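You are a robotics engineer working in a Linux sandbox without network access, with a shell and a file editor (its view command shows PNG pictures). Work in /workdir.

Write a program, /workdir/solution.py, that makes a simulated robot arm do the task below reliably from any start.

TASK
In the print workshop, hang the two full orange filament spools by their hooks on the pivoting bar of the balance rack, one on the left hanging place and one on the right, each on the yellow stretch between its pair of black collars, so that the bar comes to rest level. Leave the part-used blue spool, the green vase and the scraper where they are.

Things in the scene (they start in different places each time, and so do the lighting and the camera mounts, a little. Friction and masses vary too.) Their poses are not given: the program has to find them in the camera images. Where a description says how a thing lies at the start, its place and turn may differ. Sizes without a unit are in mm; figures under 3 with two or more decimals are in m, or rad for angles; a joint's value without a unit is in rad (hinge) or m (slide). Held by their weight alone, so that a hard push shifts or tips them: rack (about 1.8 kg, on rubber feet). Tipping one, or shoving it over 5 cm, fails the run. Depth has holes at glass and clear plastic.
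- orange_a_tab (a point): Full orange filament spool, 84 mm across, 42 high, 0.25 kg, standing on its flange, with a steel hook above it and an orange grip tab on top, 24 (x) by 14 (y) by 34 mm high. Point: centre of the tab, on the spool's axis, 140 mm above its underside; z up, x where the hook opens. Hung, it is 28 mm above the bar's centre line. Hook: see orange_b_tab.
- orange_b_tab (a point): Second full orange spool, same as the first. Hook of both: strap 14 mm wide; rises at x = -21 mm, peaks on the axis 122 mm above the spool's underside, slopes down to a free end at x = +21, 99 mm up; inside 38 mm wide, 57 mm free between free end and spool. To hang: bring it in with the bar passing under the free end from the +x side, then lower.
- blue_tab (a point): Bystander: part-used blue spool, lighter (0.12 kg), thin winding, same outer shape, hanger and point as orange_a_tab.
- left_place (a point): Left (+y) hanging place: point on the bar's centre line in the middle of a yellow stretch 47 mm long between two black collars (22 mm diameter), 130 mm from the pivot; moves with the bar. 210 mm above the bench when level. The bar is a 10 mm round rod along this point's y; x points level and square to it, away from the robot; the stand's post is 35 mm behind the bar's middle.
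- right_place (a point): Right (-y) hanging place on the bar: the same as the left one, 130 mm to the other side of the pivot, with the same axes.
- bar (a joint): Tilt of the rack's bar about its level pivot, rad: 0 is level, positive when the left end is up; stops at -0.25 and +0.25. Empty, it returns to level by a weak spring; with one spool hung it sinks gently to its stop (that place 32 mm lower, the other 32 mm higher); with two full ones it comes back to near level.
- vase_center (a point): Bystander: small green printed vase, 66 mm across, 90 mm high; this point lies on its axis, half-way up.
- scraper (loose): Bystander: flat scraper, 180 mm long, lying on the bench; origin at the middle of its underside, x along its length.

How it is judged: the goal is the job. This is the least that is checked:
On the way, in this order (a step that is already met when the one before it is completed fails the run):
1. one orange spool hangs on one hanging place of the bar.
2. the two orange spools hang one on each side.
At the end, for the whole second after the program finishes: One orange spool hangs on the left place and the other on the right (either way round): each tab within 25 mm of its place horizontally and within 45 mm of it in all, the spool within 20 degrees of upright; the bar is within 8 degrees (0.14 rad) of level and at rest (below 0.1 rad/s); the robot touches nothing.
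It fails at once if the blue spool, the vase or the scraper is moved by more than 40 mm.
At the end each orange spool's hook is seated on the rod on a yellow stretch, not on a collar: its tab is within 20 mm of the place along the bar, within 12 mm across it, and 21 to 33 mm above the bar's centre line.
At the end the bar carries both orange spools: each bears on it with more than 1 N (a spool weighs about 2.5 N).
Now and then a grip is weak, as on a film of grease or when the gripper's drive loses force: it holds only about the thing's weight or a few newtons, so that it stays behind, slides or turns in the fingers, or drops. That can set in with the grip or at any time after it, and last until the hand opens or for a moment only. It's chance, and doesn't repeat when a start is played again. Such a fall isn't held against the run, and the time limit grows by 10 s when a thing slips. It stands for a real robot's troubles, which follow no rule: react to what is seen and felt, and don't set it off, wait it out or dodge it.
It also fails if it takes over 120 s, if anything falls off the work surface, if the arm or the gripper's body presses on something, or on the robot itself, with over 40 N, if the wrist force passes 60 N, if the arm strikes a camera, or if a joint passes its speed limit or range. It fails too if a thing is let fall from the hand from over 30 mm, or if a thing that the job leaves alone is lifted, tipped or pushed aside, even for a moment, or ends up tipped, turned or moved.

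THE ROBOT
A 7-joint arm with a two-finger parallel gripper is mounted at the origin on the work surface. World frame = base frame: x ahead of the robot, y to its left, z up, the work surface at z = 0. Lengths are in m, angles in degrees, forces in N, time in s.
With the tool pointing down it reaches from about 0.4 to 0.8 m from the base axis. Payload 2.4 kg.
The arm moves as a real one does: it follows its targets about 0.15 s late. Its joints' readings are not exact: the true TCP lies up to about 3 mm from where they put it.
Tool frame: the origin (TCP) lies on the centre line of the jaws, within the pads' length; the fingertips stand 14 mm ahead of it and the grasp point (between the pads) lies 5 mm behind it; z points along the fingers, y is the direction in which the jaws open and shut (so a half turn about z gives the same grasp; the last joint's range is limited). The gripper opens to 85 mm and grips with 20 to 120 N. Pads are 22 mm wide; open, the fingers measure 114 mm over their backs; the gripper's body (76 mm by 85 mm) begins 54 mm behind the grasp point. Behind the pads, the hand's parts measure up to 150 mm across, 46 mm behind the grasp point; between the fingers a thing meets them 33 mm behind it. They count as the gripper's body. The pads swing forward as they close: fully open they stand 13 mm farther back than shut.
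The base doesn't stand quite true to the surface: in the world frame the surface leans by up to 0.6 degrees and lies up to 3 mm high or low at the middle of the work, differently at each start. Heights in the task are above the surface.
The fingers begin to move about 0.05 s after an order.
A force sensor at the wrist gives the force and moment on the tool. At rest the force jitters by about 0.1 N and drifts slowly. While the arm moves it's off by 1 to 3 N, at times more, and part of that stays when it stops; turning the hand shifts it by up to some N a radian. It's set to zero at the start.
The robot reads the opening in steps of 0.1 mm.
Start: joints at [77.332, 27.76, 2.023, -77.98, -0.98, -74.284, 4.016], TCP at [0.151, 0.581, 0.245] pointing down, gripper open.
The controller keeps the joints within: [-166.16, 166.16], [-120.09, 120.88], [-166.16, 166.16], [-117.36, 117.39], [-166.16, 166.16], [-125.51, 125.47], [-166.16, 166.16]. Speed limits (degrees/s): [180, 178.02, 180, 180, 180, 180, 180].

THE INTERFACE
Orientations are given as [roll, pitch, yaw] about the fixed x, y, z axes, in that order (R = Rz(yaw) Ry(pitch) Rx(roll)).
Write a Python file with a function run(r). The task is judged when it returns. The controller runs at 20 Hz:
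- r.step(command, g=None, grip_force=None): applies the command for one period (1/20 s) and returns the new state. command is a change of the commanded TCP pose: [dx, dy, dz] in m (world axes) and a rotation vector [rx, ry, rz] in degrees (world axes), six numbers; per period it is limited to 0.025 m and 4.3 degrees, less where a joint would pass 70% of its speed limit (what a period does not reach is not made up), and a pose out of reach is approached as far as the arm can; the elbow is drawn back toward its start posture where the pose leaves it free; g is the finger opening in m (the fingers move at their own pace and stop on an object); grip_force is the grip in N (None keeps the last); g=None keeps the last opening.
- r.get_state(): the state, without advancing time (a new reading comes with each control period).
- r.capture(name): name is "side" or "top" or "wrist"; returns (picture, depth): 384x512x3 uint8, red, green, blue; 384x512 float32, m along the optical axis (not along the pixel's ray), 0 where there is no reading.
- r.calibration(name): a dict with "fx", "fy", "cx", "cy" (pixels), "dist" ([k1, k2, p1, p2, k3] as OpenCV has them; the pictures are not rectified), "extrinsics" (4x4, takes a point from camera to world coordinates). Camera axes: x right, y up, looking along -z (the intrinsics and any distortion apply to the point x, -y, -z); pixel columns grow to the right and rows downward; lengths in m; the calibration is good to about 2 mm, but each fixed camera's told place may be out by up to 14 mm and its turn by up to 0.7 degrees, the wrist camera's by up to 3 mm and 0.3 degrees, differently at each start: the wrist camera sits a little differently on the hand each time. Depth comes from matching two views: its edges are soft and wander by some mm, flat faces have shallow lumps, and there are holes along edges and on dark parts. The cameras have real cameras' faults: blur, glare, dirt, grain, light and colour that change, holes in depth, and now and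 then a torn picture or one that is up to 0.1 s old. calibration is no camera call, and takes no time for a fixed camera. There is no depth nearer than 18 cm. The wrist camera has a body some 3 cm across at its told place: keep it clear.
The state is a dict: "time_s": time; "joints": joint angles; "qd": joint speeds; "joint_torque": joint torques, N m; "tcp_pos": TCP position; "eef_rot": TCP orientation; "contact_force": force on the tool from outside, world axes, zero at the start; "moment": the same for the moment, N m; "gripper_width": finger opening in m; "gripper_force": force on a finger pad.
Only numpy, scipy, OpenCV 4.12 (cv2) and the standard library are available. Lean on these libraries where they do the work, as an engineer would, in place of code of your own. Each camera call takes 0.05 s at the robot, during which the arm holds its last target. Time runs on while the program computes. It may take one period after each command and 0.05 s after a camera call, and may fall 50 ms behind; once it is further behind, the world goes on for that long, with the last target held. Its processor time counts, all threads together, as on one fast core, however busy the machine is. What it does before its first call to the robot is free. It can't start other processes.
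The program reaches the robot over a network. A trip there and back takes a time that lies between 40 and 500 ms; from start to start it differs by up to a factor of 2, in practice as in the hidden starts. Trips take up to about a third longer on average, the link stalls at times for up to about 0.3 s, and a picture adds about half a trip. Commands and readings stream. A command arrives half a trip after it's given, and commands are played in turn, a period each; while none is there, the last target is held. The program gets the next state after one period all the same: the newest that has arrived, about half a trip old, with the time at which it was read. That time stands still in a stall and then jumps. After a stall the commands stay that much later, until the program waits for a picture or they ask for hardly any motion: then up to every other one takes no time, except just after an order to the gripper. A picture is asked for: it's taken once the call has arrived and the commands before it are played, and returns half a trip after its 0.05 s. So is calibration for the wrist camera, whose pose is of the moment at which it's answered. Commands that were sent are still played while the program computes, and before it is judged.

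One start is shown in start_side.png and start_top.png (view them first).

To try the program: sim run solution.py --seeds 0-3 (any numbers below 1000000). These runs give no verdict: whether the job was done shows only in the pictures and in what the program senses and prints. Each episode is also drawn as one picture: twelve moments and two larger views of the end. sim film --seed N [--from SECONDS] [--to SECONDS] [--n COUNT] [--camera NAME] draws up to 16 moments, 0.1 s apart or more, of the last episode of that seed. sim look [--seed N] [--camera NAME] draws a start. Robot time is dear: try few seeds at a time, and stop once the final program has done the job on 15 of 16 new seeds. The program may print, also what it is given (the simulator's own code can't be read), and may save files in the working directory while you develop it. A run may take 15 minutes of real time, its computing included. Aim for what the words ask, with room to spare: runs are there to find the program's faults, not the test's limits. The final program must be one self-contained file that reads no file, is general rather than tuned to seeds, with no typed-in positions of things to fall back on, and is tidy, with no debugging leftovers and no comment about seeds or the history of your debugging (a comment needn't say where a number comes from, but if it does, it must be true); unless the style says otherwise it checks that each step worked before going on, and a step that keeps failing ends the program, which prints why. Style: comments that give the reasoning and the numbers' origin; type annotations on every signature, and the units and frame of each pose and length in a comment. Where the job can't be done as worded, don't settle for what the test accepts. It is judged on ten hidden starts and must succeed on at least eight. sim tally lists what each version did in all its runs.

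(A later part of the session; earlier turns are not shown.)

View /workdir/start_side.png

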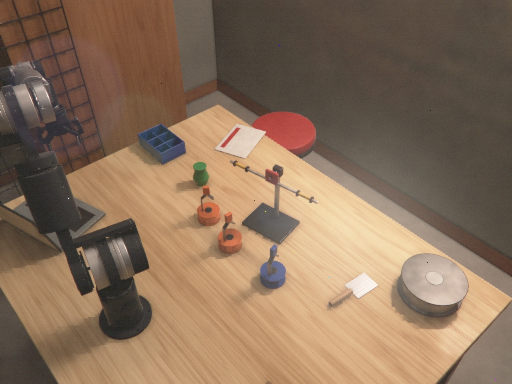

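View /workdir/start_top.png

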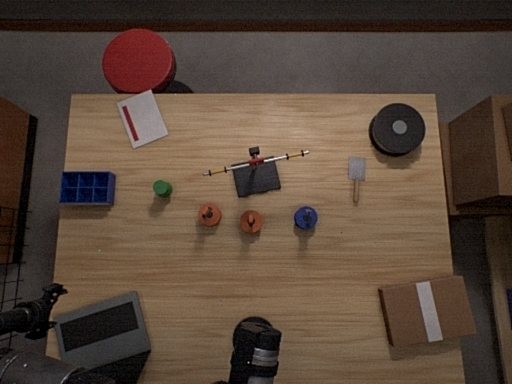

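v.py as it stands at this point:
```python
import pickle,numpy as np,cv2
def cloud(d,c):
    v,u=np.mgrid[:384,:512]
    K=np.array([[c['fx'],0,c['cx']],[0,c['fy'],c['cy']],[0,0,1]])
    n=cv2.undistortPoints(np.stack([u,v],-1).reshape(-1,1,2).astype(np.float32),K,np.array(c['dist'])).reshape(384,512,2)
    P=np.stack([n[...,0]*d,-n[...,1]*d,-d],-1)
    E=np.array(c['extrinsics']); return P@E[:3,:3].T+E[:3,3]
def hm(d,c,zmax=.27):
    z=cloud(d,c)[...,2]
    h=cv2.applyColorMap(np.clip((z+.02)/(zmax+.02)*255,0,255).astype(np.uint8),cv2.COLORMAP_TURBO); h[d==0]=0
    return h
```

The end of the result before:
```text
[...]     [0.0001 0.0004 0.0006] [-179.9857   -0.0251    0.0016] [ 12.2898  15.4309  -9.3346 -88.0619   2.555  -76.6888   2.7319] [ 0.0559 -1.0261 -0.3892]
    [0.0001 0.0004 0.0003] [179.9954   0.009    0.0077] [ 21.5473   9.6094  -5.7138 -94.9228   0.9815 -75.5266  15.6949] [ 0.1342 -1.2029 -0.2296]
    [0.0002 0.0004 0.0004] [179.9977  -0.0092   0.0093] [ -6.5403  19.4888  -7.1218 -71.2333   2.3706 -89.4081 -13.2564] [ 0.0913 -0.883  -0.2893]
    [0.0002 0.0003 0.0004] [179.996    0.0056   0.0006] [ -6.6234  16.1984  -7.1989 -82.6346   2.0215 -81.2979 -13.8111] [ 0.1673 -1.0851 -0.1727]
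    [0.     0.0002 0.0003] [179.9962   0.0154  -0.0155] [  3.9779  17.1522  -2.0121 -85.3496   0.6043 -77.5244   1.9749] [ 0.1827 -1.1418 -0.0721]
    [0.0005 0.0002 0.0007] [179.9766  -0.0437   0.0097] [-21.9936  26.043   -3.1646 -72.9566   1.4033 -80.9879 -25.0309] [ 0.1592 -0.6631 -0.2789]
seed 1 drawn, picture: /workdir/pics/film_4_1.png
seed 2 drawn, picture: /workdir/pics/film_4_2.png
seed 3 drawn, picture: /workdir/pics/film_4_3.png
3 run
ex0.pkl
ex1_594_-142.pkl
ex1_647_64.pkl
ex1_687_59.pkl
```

```bash
cd /workdir; python3 -c "
from v import *
import glob
for k,f in enumerate(sorted(glob.glob('d/ex1*'))):
    o=pickle.load(open(f,'rb'))
    ims=[x[1][0][...,::-1] for x in o[3:]]
    hs=[hm(x[1][1],x[2]) for x in o[3:]]
    cv2.imwrite(f'm{k}.png',np.vstack([np.hstack(ims[i:i+3]) for i in (0,3,6,9)]))
    cv2.imwrite(f'h{k}.png',np.vstack([np.hstack(hs[i:i+3]) for i in (0,3,6,9)]))
"
```

View /workdir/m1.png

View /workdir/h1.png

View /workdir/m2.png

View /workdir/m0.png

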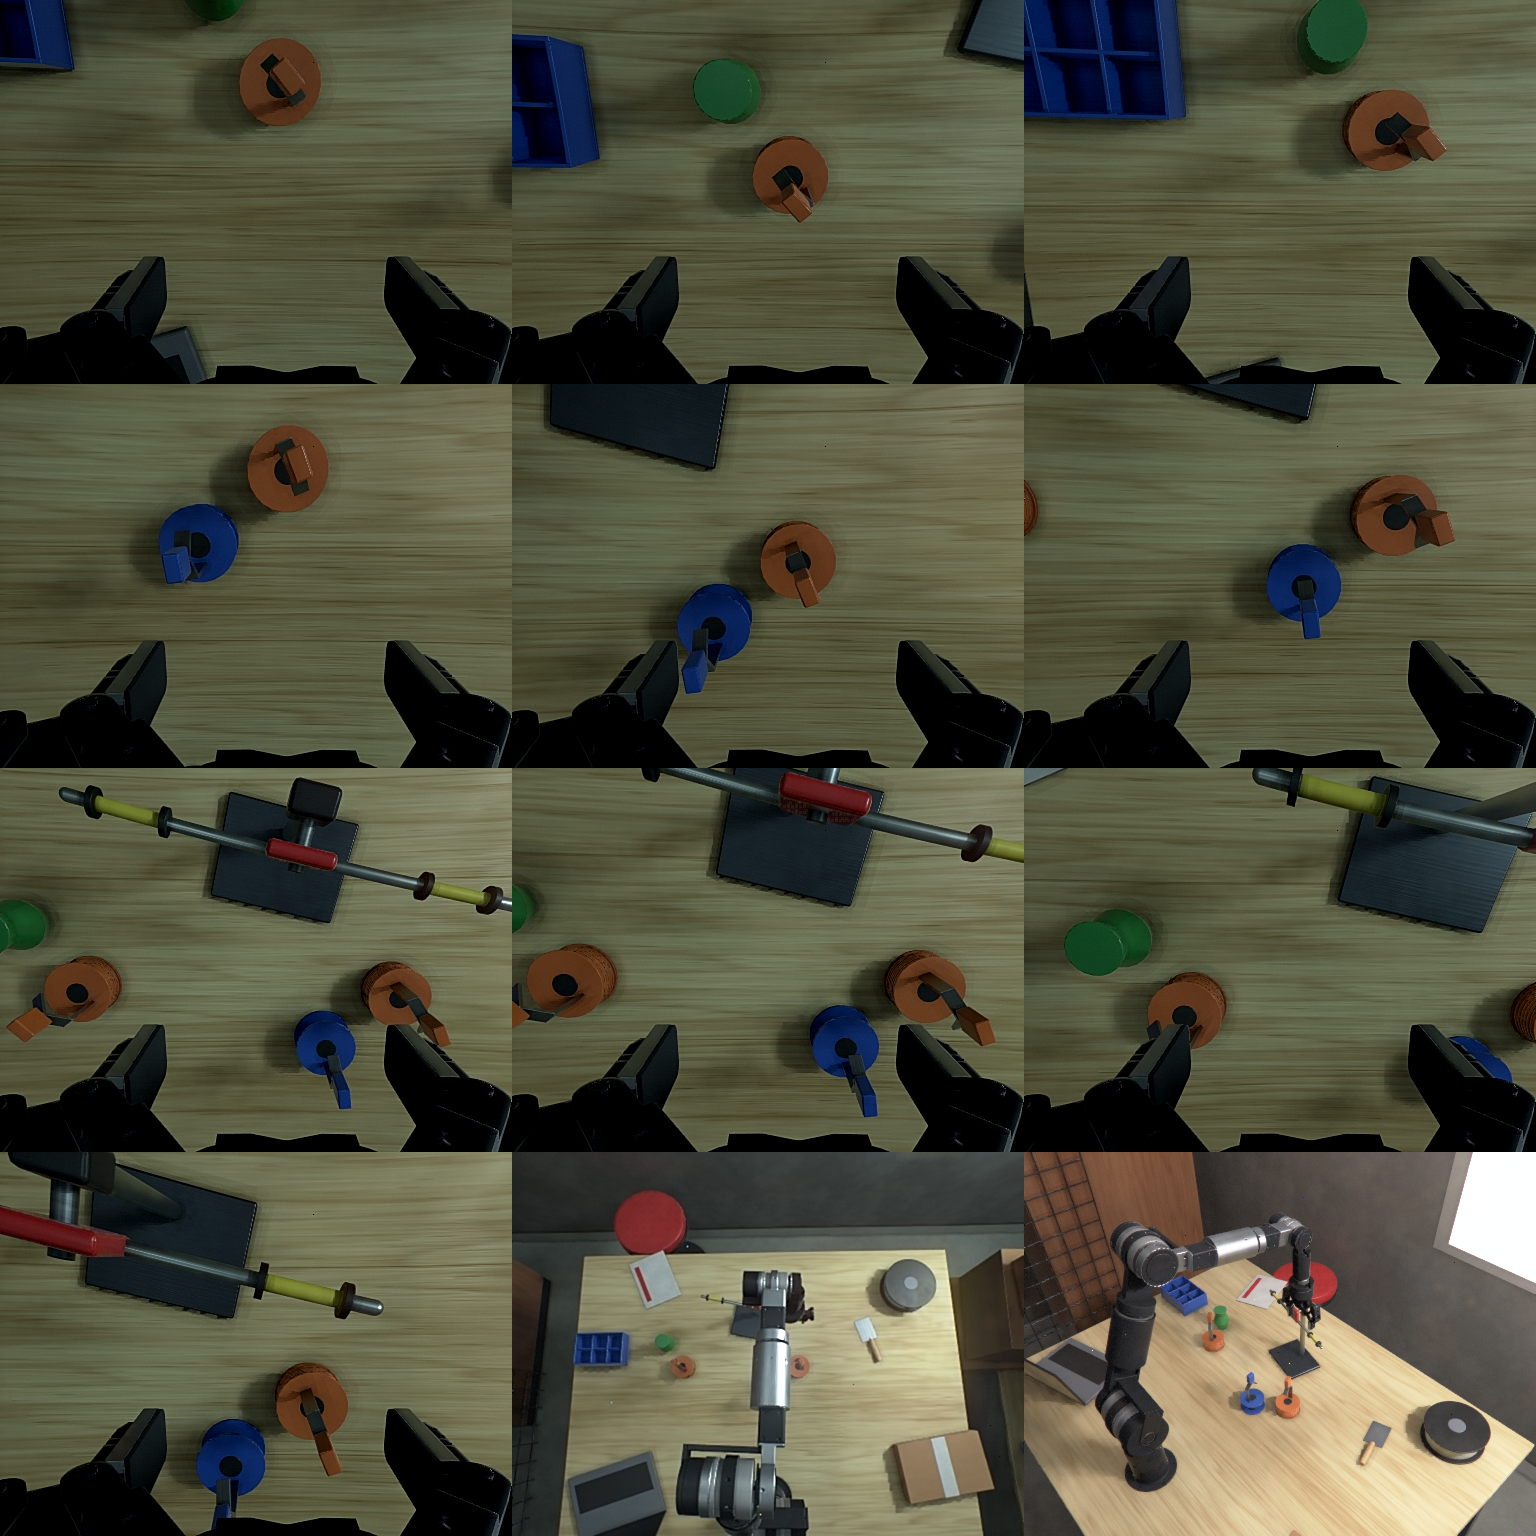

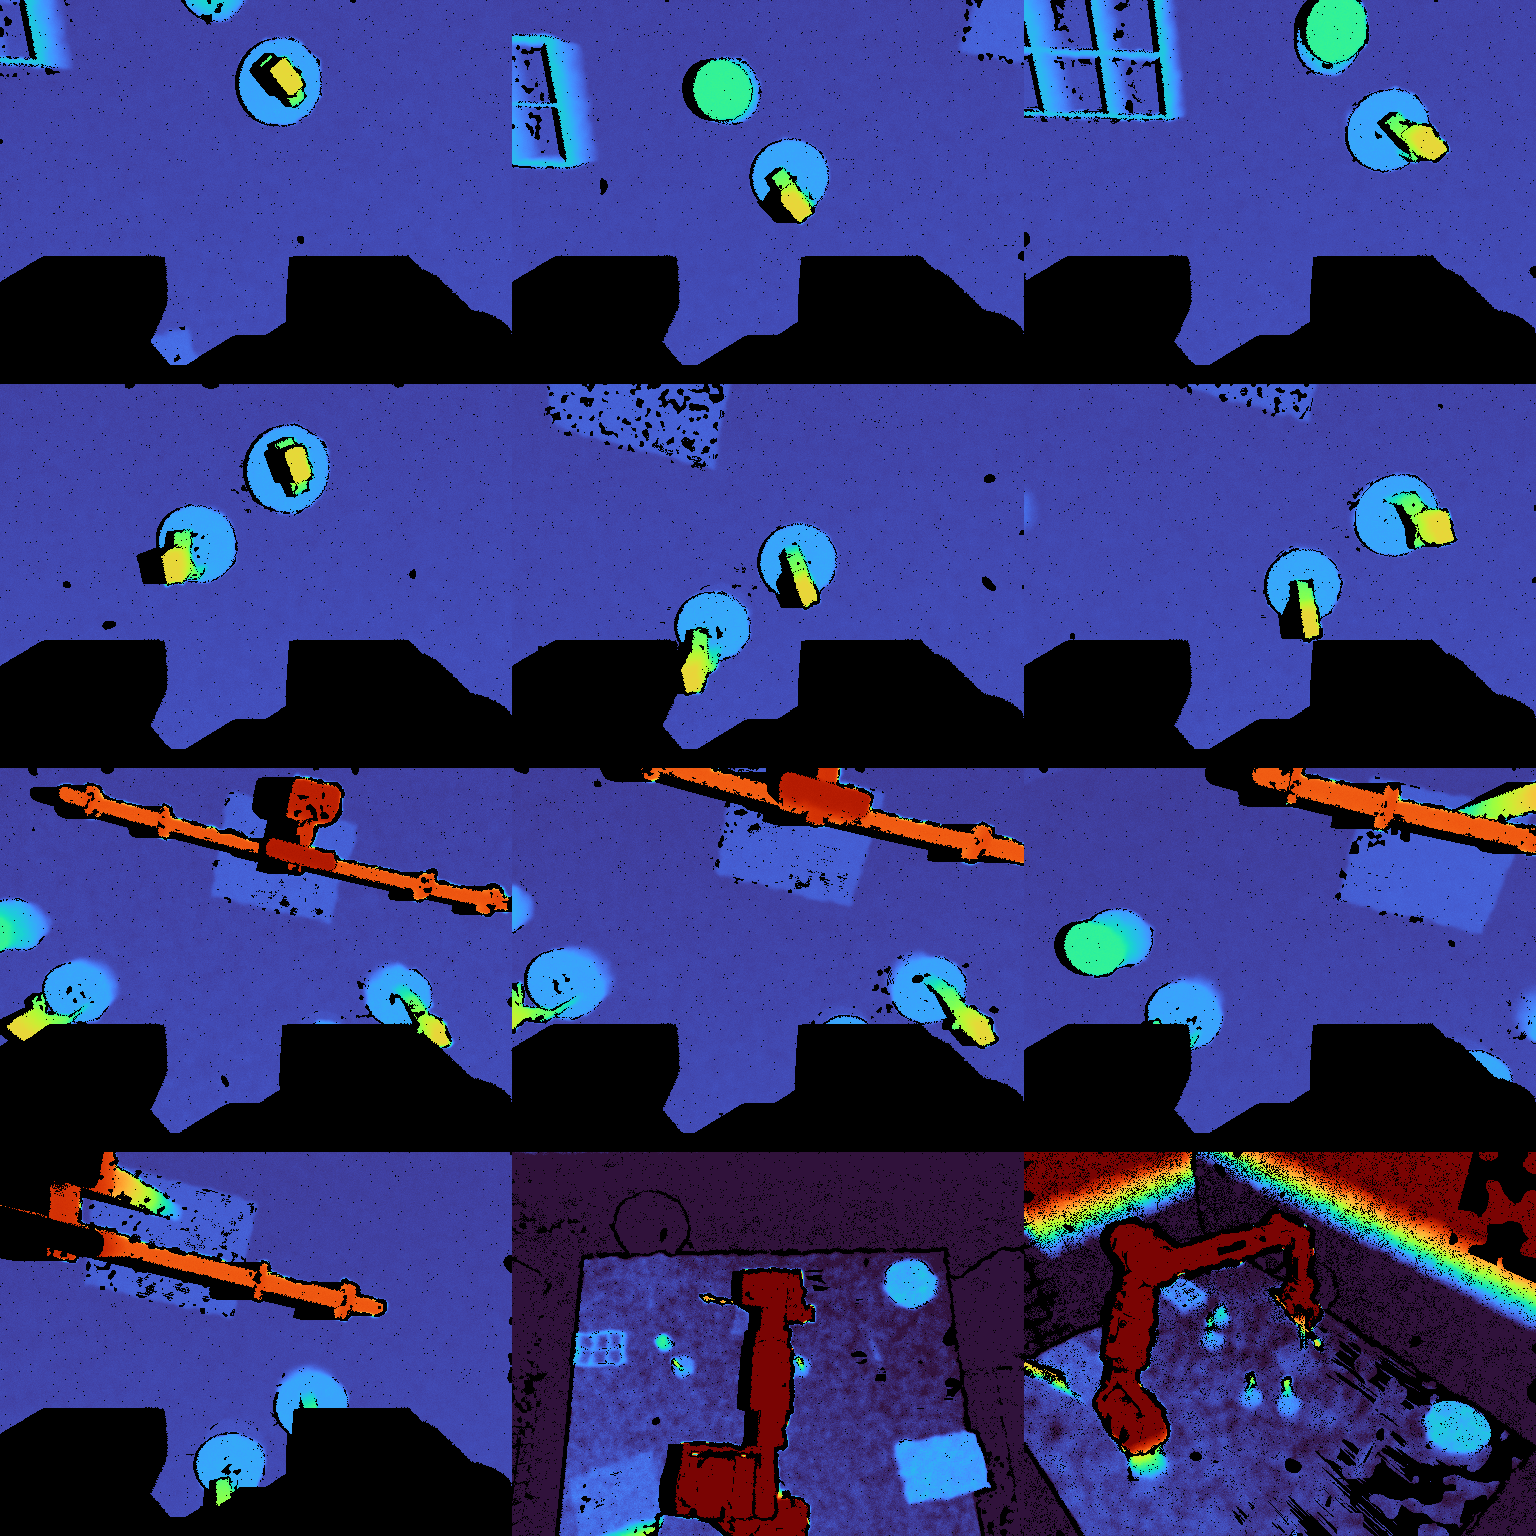

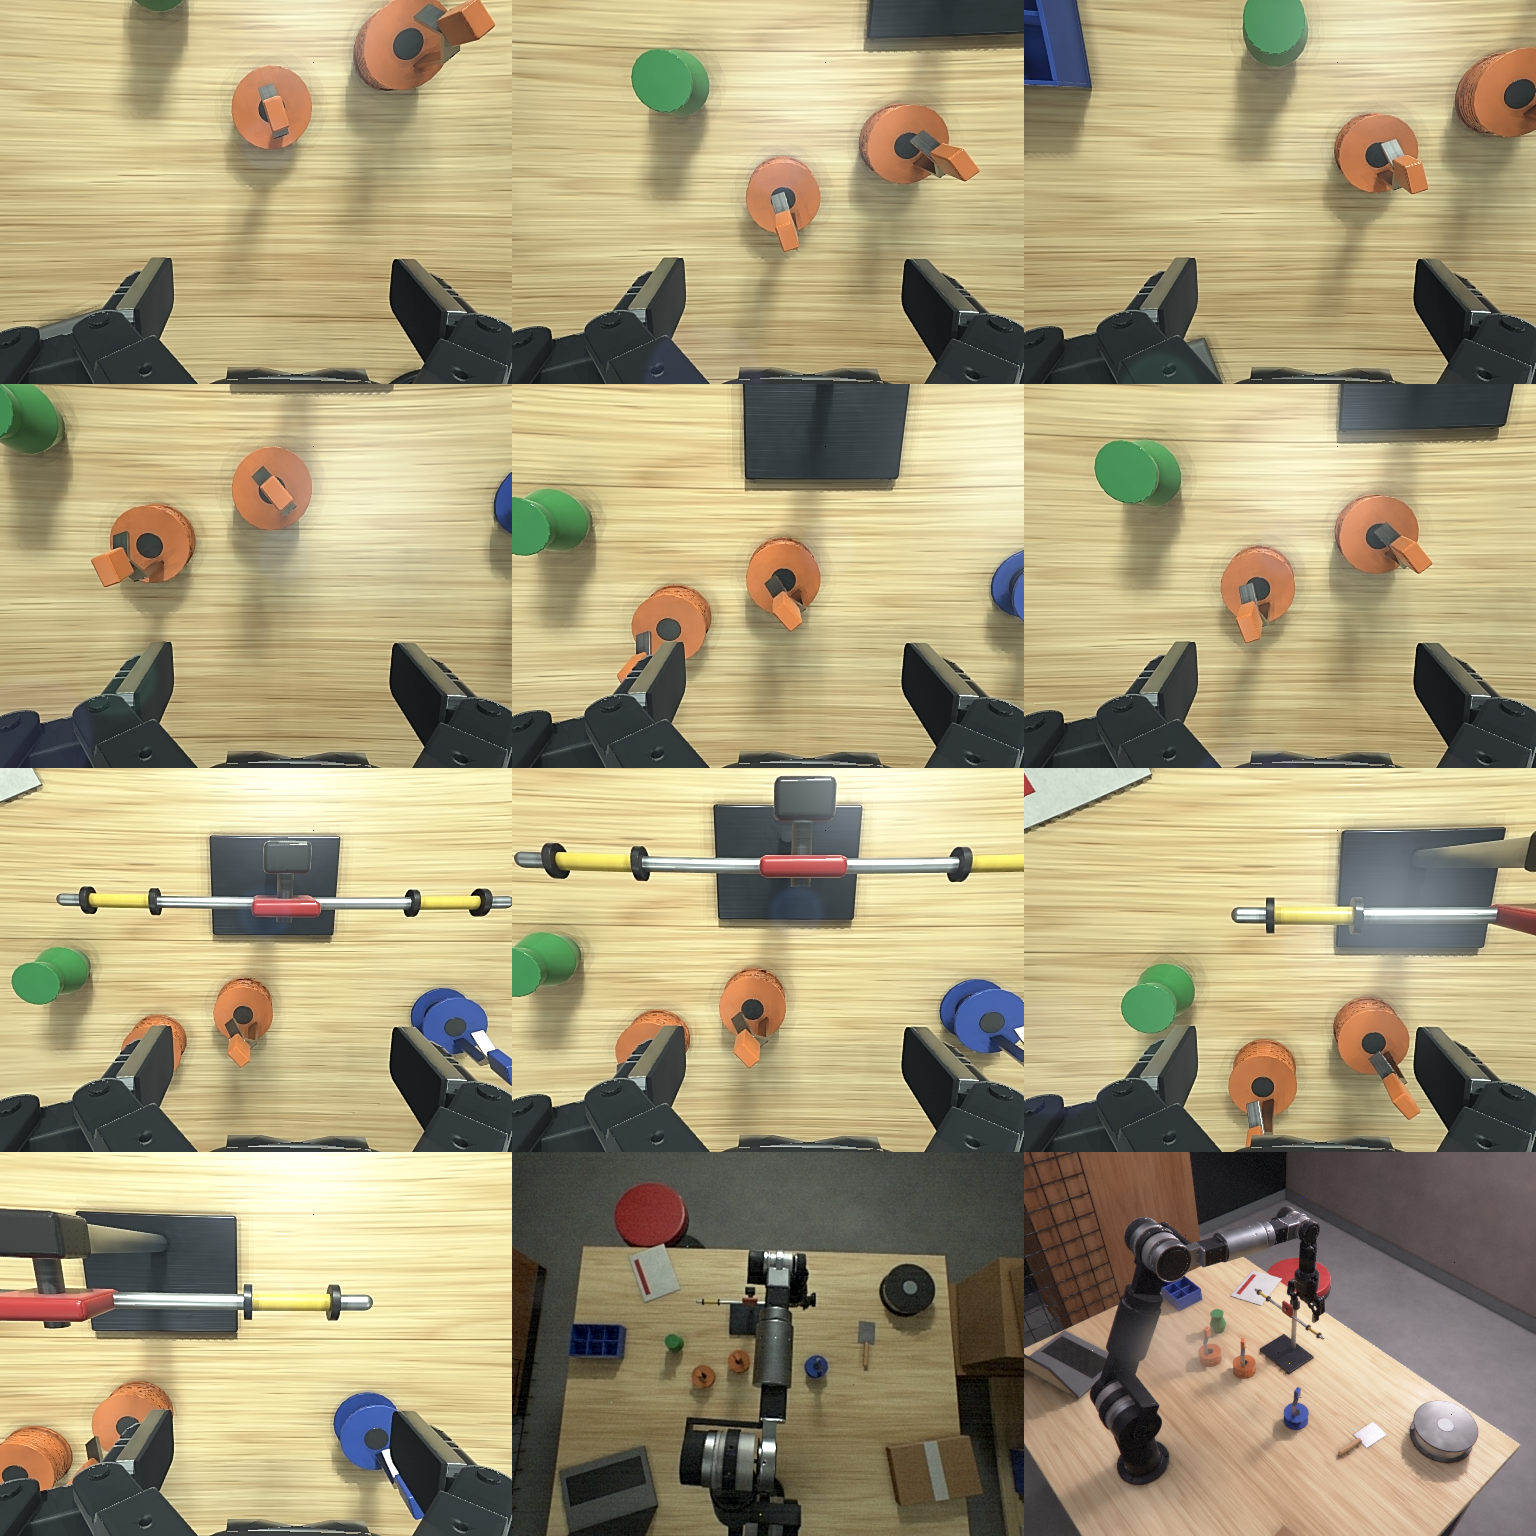

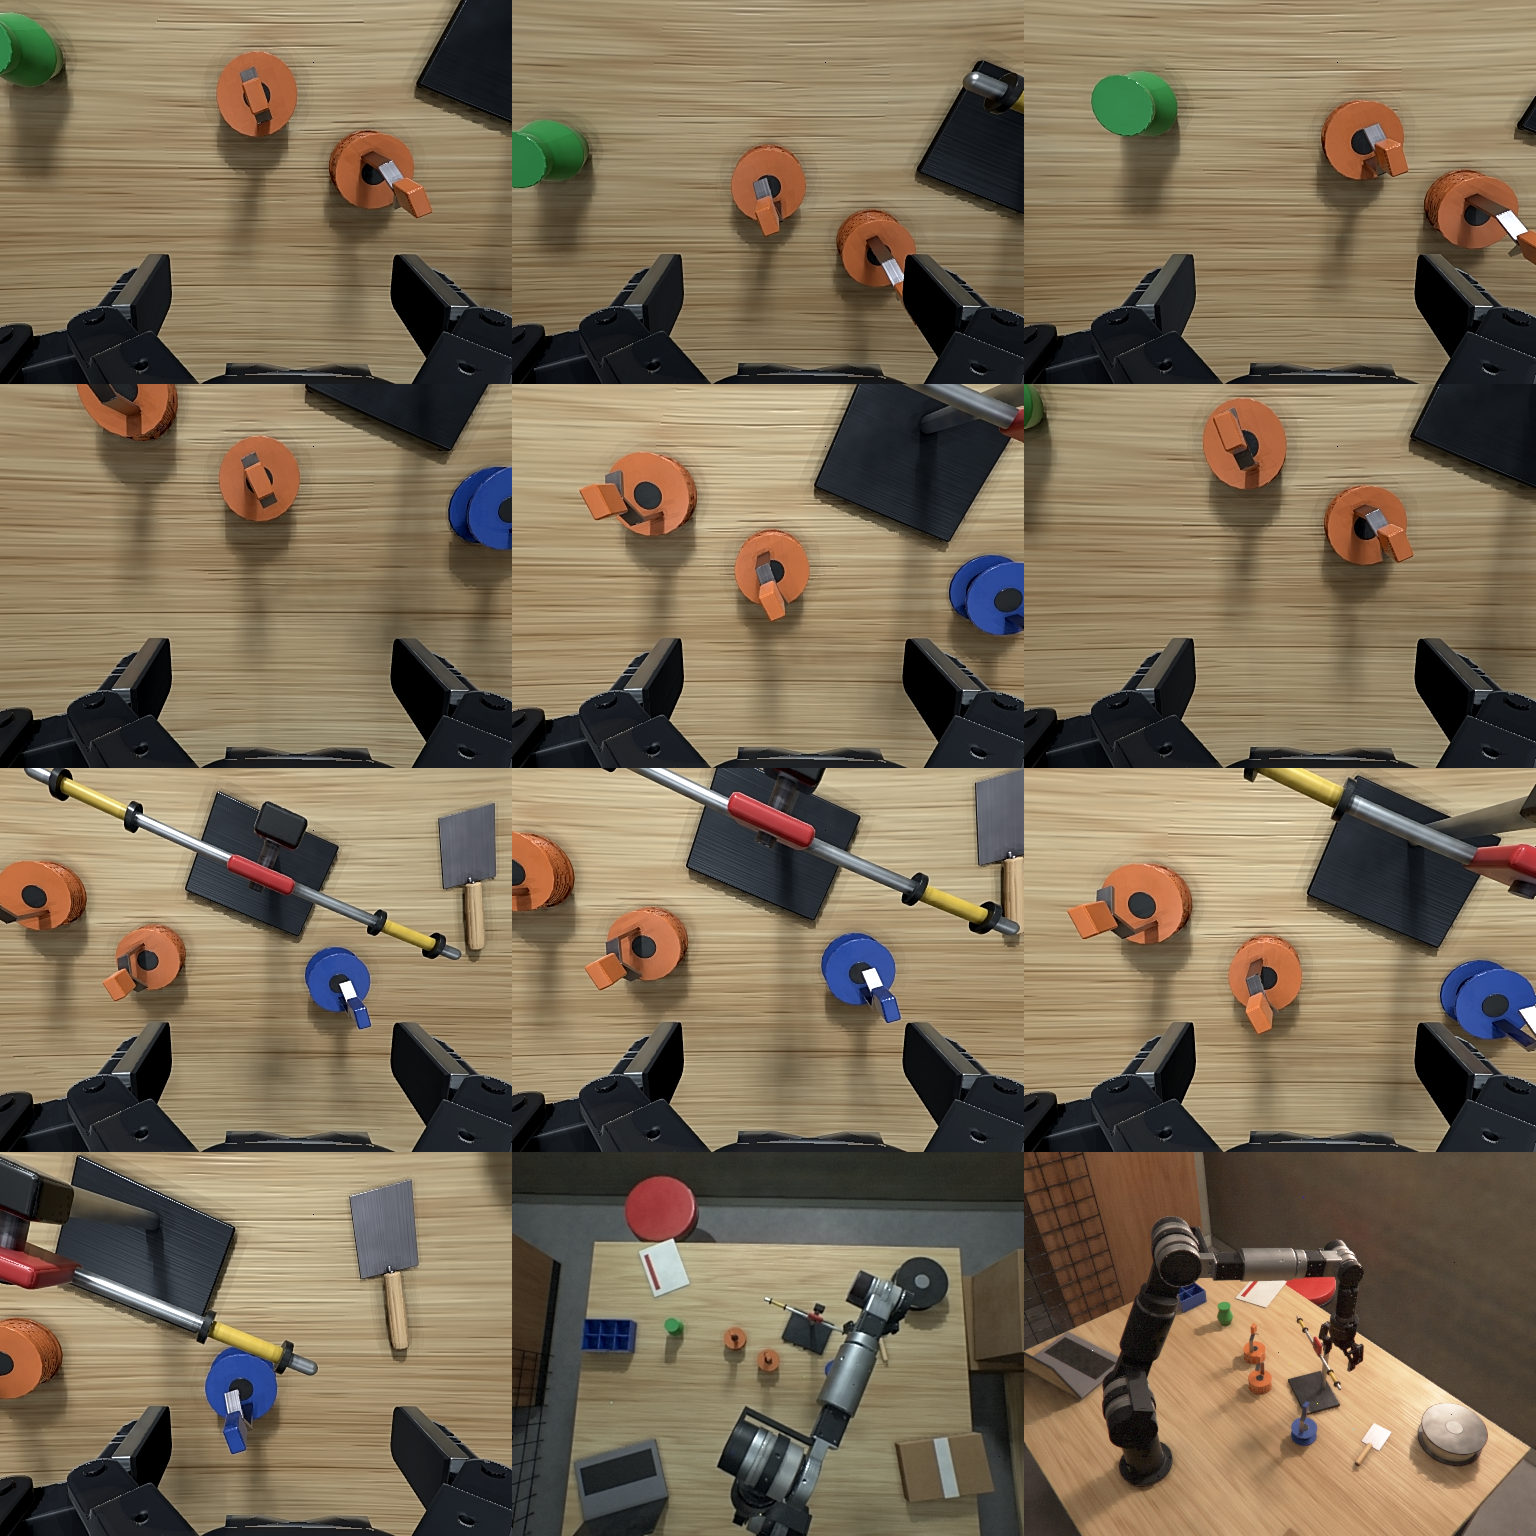

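```bash
cd /workdir; for s in $(seq 10 39); do sim look --seed $s --camera top; done | awk '{print $2}' > l.txt; python3 -c "
import cv2,numpy as np
a=[cv2.resize(cv2.imread(f)[110:270,130:390],None,fx=1.5,fy=1.5,interpolation=cv2.INTER_CUBIC) for f in open('l.txt').read().split()]
for i,x in enumerate(a): cv2.putText(x,str(10+i),(5,20),0,.6,(255,255,255),2)
cv2.imwrite('m.png',np.vstack([np.hstack(a[i:i+5]) for i in range(0,30,5)]))"
```

View /workdir/m.png

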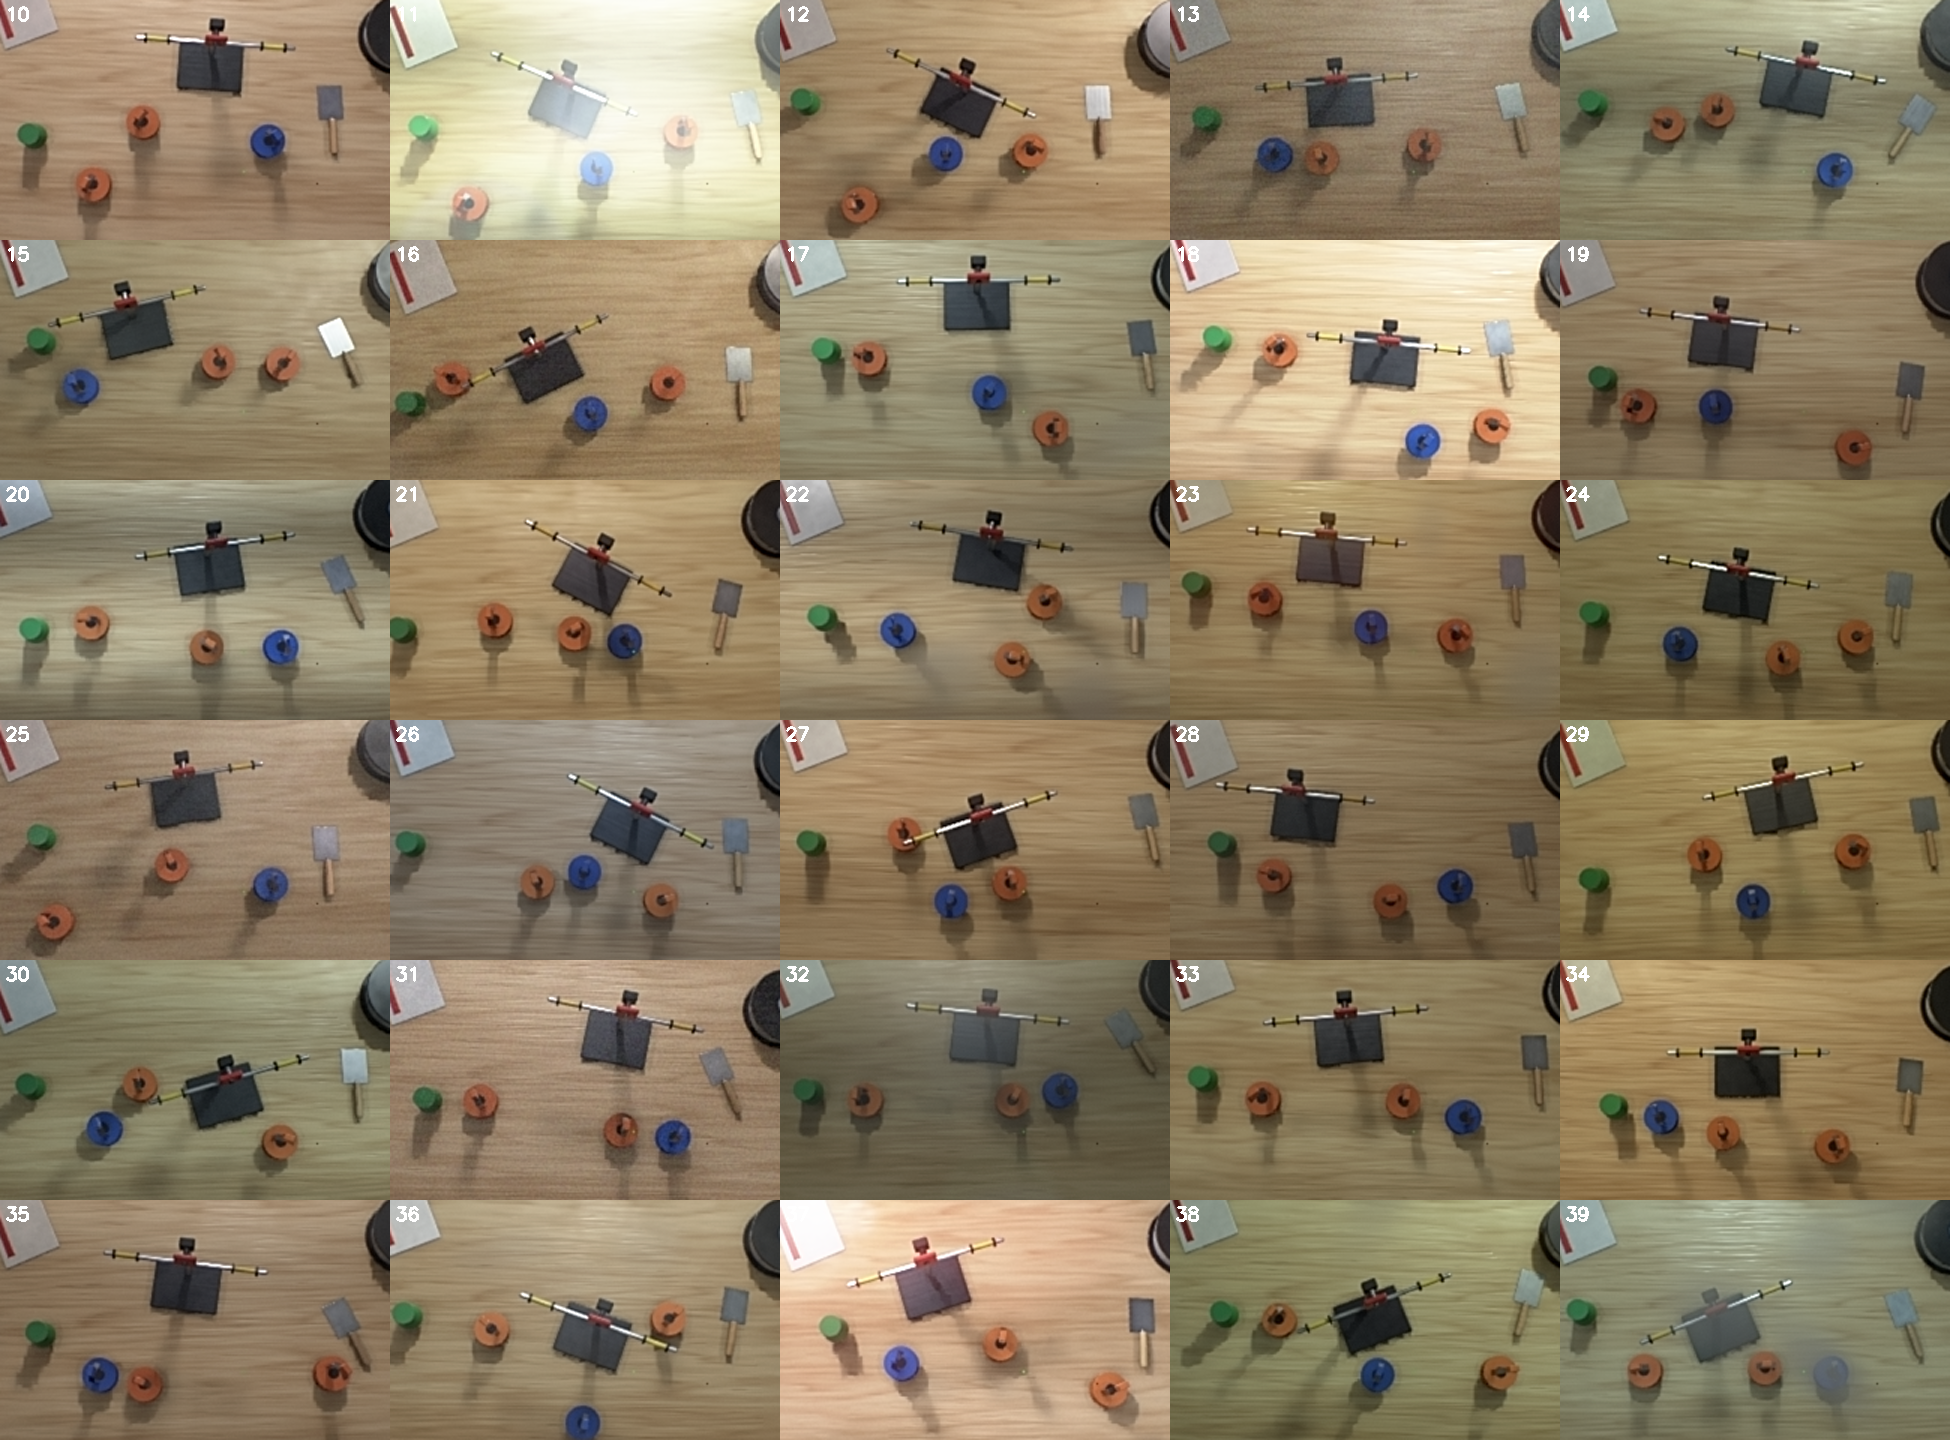

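```bash
cd /workdir; cat > a1.py <<'E'
from v import *
import glob
from scipy.spatial.transform import Rotation as Rot
from scipy.optimize import least_squares
np.set_printoptions(precision=4,suppress=True)
S=[]
for f in sorted(glob.glob('d/ex1*')):
    o=pickle.load(open(f,'rb'))
    for n,im,c,s in o:
        if n=='wrist':
            T=np.eye(4);T[:3,:3]=Rot.from_euler('xyz',s['eef_rot'],degrees=True).as_matrix();T[:3,3]=s['tcp_pos']
            H=np.linalg.inv(T)@c['extrinsics']; print(H[:3,3],Rot.from_matrix(H[:3,:3]).as_euler('xyz',degrees=True)); S.append(s)
def fk(q,p,sg):
    R=np.eye(3);t=np.array([0,0,p[0]])
    r=lambda a,v:Rot.from_euler(a,v,degrees=True).as_matrix()
    R=r('z',q[0])@r('y',q[1])@r('z',q[2]); t=t+R@[p[4],0,p[1]]
    R=R@r('y',-q[3]); t=t+R@[p[5],0,p[2]]
    R=R@r('z',q[4])@r('y',-q[5])@r('z',q[6]); return t+R@[0,0,p[3]],R
res=least_squares(lambda p:np.concatenate([fk(s['joints'],p,0)[0]-s['tcp_pos'] for s in S]),[.3,.4,.4,.3,0,0]);print(res.x,abs(res.fun).max(),fk(S[1]['joints'],res.x,0)[1])
# clouds
def plot(P,C,a,b,x0,y0,sc,W,H):
    im=np.full((H,W,3),255,np.uint8)
    for k in np.arange(-.3,.3,.01):
        u=int((k-x0)*sc);v=int(H-(k-y0)*sc);col=(200,200,200) if round(k*100)%5 else (120,120,120)
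        cv2.line(im,(u,0),(u,H),col);cv2.line(im,(0,v),(W,v),col)
    u=((P[:,a]-x0)*sc).astype(int);v=(H-(P[:,b]-y0)*sc).astype(int);k=(u>=0)&(u<W-1)&(v>=0)&(v<H-1)
    for i in (0,1):
        for j in (0,1): im[v[k]+i,u[k]+j]=C[k][:,::-1]
    return im
o=pickle.load(open('d/ex1_687_59.pkl','rb'))
Ps=[cloud(x[1][1],x[2])[x[1][1]>0] for x in o[3:13]];Cs=[x[1][0][x[1][1]>0] for x in o[3:13]]
ims=[]
for i in (0,3):
    P=Ps[i];t=P[(P[:,2]>.14)&(P[:,2]<.17)];c=np.median(t,0);t=P[(P[:,2]>.09)&(np.hypot(*(P-c)[:,:2].T)<.03)]
    e=np.linalg.svd(t[:,:2]-t[:,:2].mean(0),full_matrices=False)[2][0];c[2]=0
    R=np.array([[e[0],e[1],0],[-e[1],e[0],0],[0,0,1]])
    for sel in ([i],[i+1],[i+2],range(10)):
        P=(np.vstack([Ps[k] for k in sel])-c)@R.T;C=np.vstack([Cs[k] for k in sel]);k=abs(P[:,1])<.012
        ims.append(plot(P[k],C[k]//2,0,2,-.05,-.01,2000,200,360))
P=np.vstack(Ps[6:]);C=np.vstack(Cs[6:]);t=P[(P[:,2]>.2)&(P[:,2]<.222)]
e=np.linalg.svd(t[:,:2]-t[:,:2].mean(0),full_matrices=False)[2][0];e*=np.sign(e[1])
red=(P[:,2]>.23)&(C[:,0]>1.6*C[:,1].astype(float));c=np.median(P[red],0);c[2]=0
R=np.array([[e[1],-e[0],0],[e[0],e[1],0],[0,0,1]]);P=(P-c)@R.T;k=(abs(P[:,0])<.1)&(P[:,2]>.006)
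b=np.hstack([plot(P[k],C[k],1,2,-.2,-.01,2000,800,600),plot(P[k],C[k],0,2,-.1,-.01,2000,400,600),np.zeros((600,400,3),np.uint8)])
c=np.hstack([plot(P[k],C[k],1,0,-.2,-.1,2000,800,400),np.zeros((400,800,3),np.uint8)])
cv2.imwrite('m.png',np.vstack([np.hstack(ims),b,c]))
E
python3 a1.py
```

View /workdir/m.png

```text
[ 0.0677 -0.0066 -0.1279] [164.5168  -0.0023  89.9717]
[ 0.0677 -0.0066 -0.1279] [164.5166  -0.0024  89.9716]
[ 0.0677 -0.0066 -0.1279] [164.5168  -0.0027  89.9715]
[ 0.0677 -0.0066 -0.1279] [164.5165  -0.0024  89.9717]
[ 0.0677 -0.0066 -0.1279] [164.5164  -0.0024  89.9717]
[ 0.0677 -0.0066 -0.1279] [164.5165  -0.0025  89.9715]
[ 0.0677 -0.0066 -0.1279] [164.5166  -0.0024  89.9716]
[ 0.0677 -0.0066 -0.1279] [164.5168  -0.0021  89.9716]
[ 0.0677 -0.0066 -0.1279] [164.5168  -0.0022  89.9714]
[ 0.0677 -0.0066 -0.1279] [164.5166  -0.0023  89.9716]
[ 0.0677 -0.0066 -0.1279] [164.5162  -0.0024  89.9711]
[ 0.0677 -0.0066 -0.1279] [164.5168  -0.0024  89.9716]
[ 0.0677 -0.0066 -0.1279] [164.5165  -0.0023  89.9717]
[ 0.0677 -0.0066 -0.1279] [164.5166  -0.0024  89.9715]
[ 0.0677 -0.0066 -0.1279] [164.5166  -0.0023  89.9712]
[ 0.0677 -0.0066 -0.1279] [164.5162  -0.0023  89.9719]
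[ 0.0677 -0.0066 -0.1279] [164.5167  -0.0031  89.9716]
[ 0.0677 -0.0066 -0.1279] [164.5164  -0.0022  89.9715]
[ 0.0677 -0.0066 -0.1279] [164.5165  -0.0024  89.9715]
[ 0.0677 -0.0066 -0.1279] [164.5167  -0.0024  89.9719]
[ 0.0677 -0.0066 -0.1279] [164.5165  -0.0023  89.9716]
[ 0.0677 -0.0066 -0.1279] [164.5166  -0.0025  89.9716]
[ 0.0677 -0.0066 -0.1279] [164.5167  -0.0024  89.9718]
[ 0.0677 -0.0066 -0.1279] [164.5166  -0.0027  89.972 ]
[ 0.0677 -0.0066 -0.1279] [164.5165  -0.0027  89.9705]
[ 0.0677 -0.0066 -0.1279] [164.5169  -0.0026  89.9717]
[ 0.0677 -0.0066 -0.1279] [164.5167  -0.0025  89.972 ]
[ 0.0677 -0.0066 -0.1279] [164.5164  -0.0024  89.9717]
[ 0.0677 -0.0066 -0.1279] [164.5163  -0.0023  89.9713]
[ 0.0677 -0.0066 -0.1279] [164.5161  -0.0023  89.9697]
[ 0.0677 -0.0066 -0.1279] [164.5166  -0.0024  89.9714]
[ 0.0677 -0.0066 -0.1279] [164.5165  -0.0024  89.9715]
[ 0.0677 -0.0066 -0.1279] [164.5168  -0.0027  89.9705]
[-17.0973   0.3953   0.4312 -17.2903   0.0153   0.1768] 0.03899006083285762 [[-1.      0.0006 -0.0001]
 [ 0.0006  1.     -0.    ]
 [ 0.0001 -0.     -1.    ]]
```

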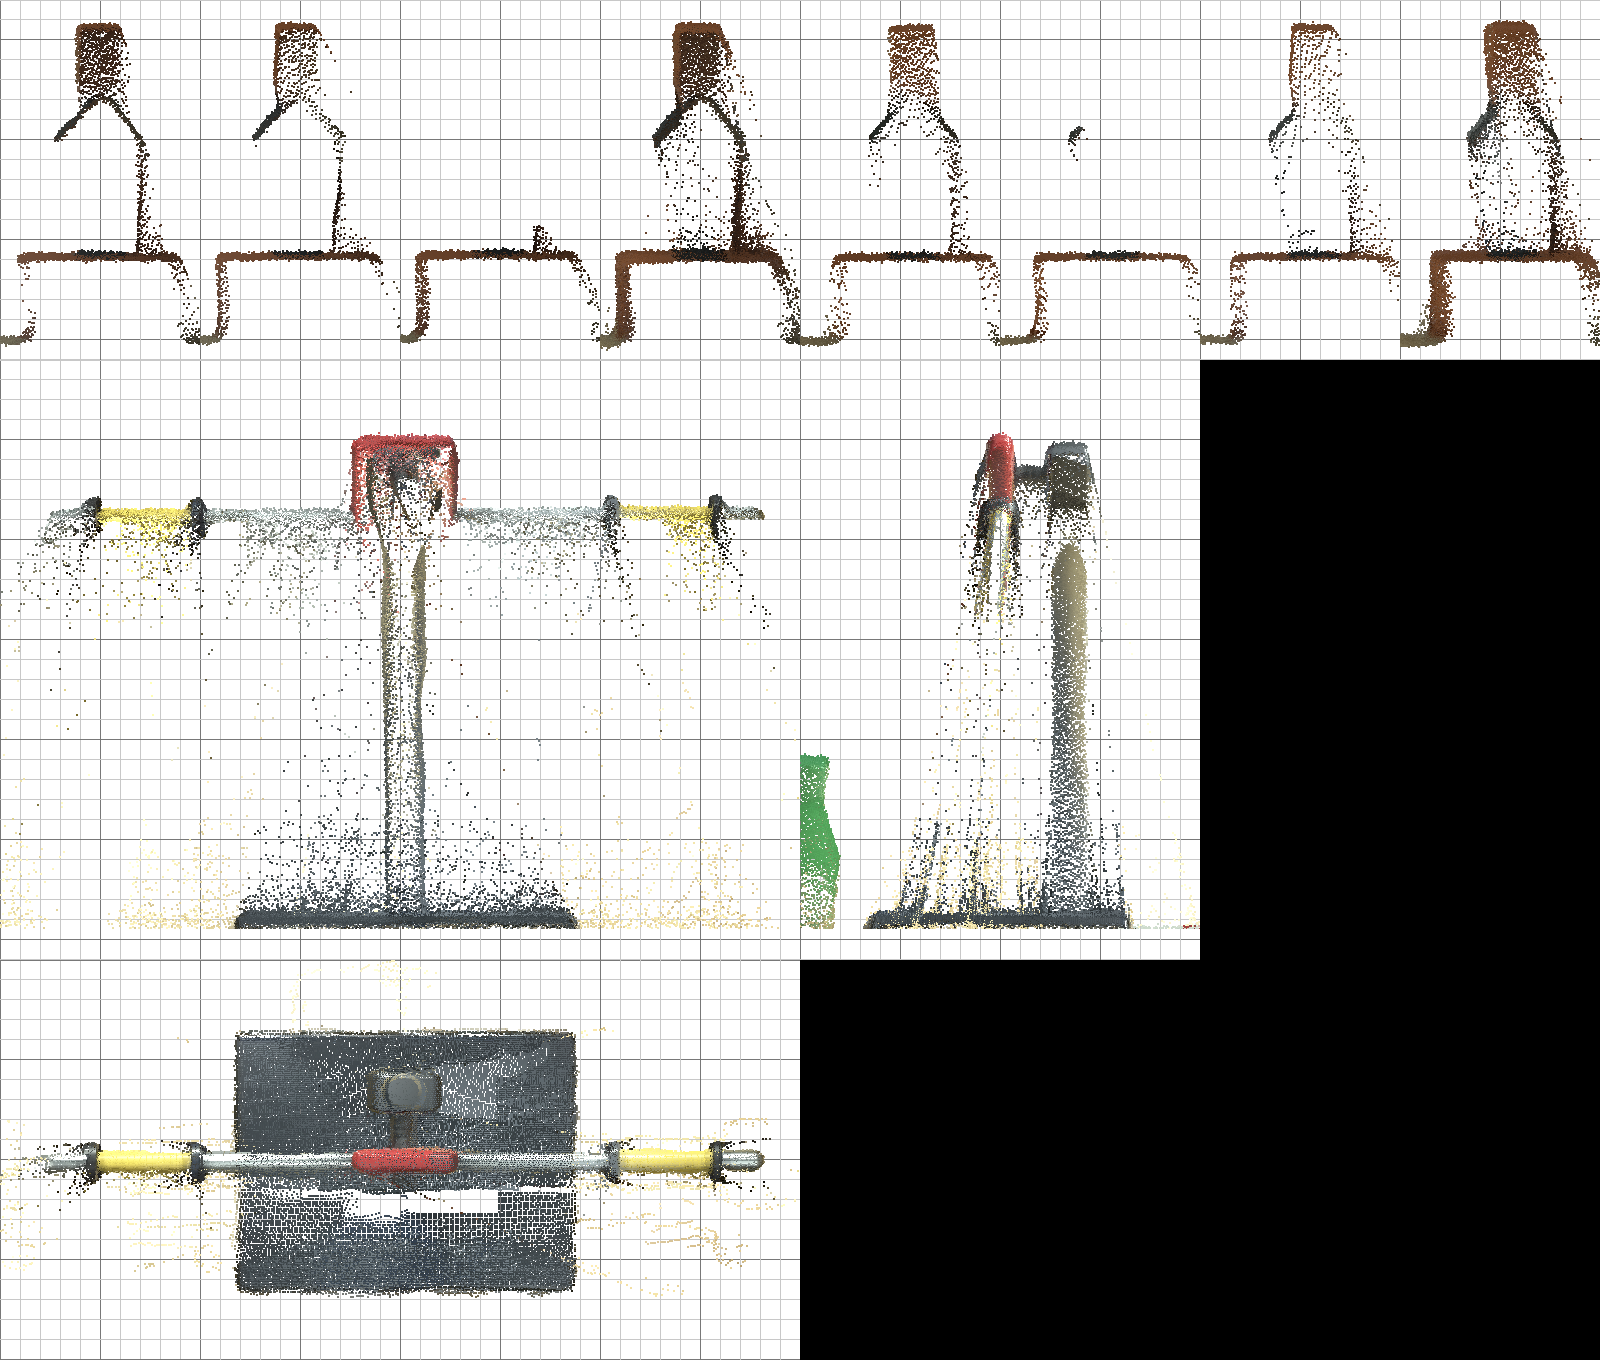

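```bash
cd /workdir; cat > a2.py <<'E'
from v import *
import glob
from scipy.spatial.transform import Rotation as Rot
from scipy.optimize import least_squares
np.set_printoptions(precision=4,suppress=True)
S=[x[3] for f in sorted(glob.glob('d/ex1*')) for x in pickle.load(open(f,'rb'))]
def frames(q):
    r=lambda a,v:Rot.from_euler(a,v,degrees=True).as_matrix()
    Rs=[np.eye(3)]
    for a,s,v in zip('zyzyzyz',[1,1,1,-1,1,-1,1],q): Rs.append(Rs[-1]@r(a,s*v))
    return Rs
A=np.vstack([np.hstack(frames(s['joints'])) for s in S]);b=np.concatenate([s['tcp_pos'] for s in S])
for cols in ([2,11,17,9,12],[2,11,17,9,12,3,18,15,4,10,16],[2,11,17,9,12,18],[2,11,17,9,18],[2,11,17,9,12,18,21,22]):
    x=np.linalg.lstsq(A[:,cols],b,rcond=None)[0];print([(c//3,'xyz'[c%3]) for c in cols],x,abs(A[:,cols]@x-b).max())
E
python3 a2.py
```

```text
[(0, 'z'), (3, 'z'), (5, 'z'), (3, 'x'), (4, 'x')] [0.06   0.4422 0.4176 0.0004 0.0936] 0.038142044116228985
[(0, 'z'), (3, 'z'), (5, 'z'), (3, 'x'), (4, 'x'), (1, 'x'), (6, 'x'), (5, 'x'), (1, 'y'), (3, 'y'), (5, 'y')] [-0.0317  0.4401  0.4068 -0.0001 -0.0001 -0.0002 -0.0001  0.0014  0.075
 -0.0646 -0.0447] 0.0002858025728960101
[(0, 'z'), (3, 'z'), (5, 'z'), (3, 'x'), (4, 'x'), (6, 'x')] [ 0.0591  0.4405  0.407  -0.0047  0.0951 -0.016 ] 0.03815560529136902
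[(0, 'z'), (3, 'z'), (5, 'z'), (3, 'x'), (6, 'x')] [-0.0463  0.4534  0.4072 -0.0064  0.0052] 0.040113422423195294
[(0, 'z'), (3, 'z'), (5, 'z'), (3, 'x'), (4, 'x'), (6, 'x'), (7, 'x'), (7, 'y')] [-0.0566  0.4755  0.4084 -0.0056  0.0099  0.0158 -0.0068 -0.0336] 0.020637555682161413
```

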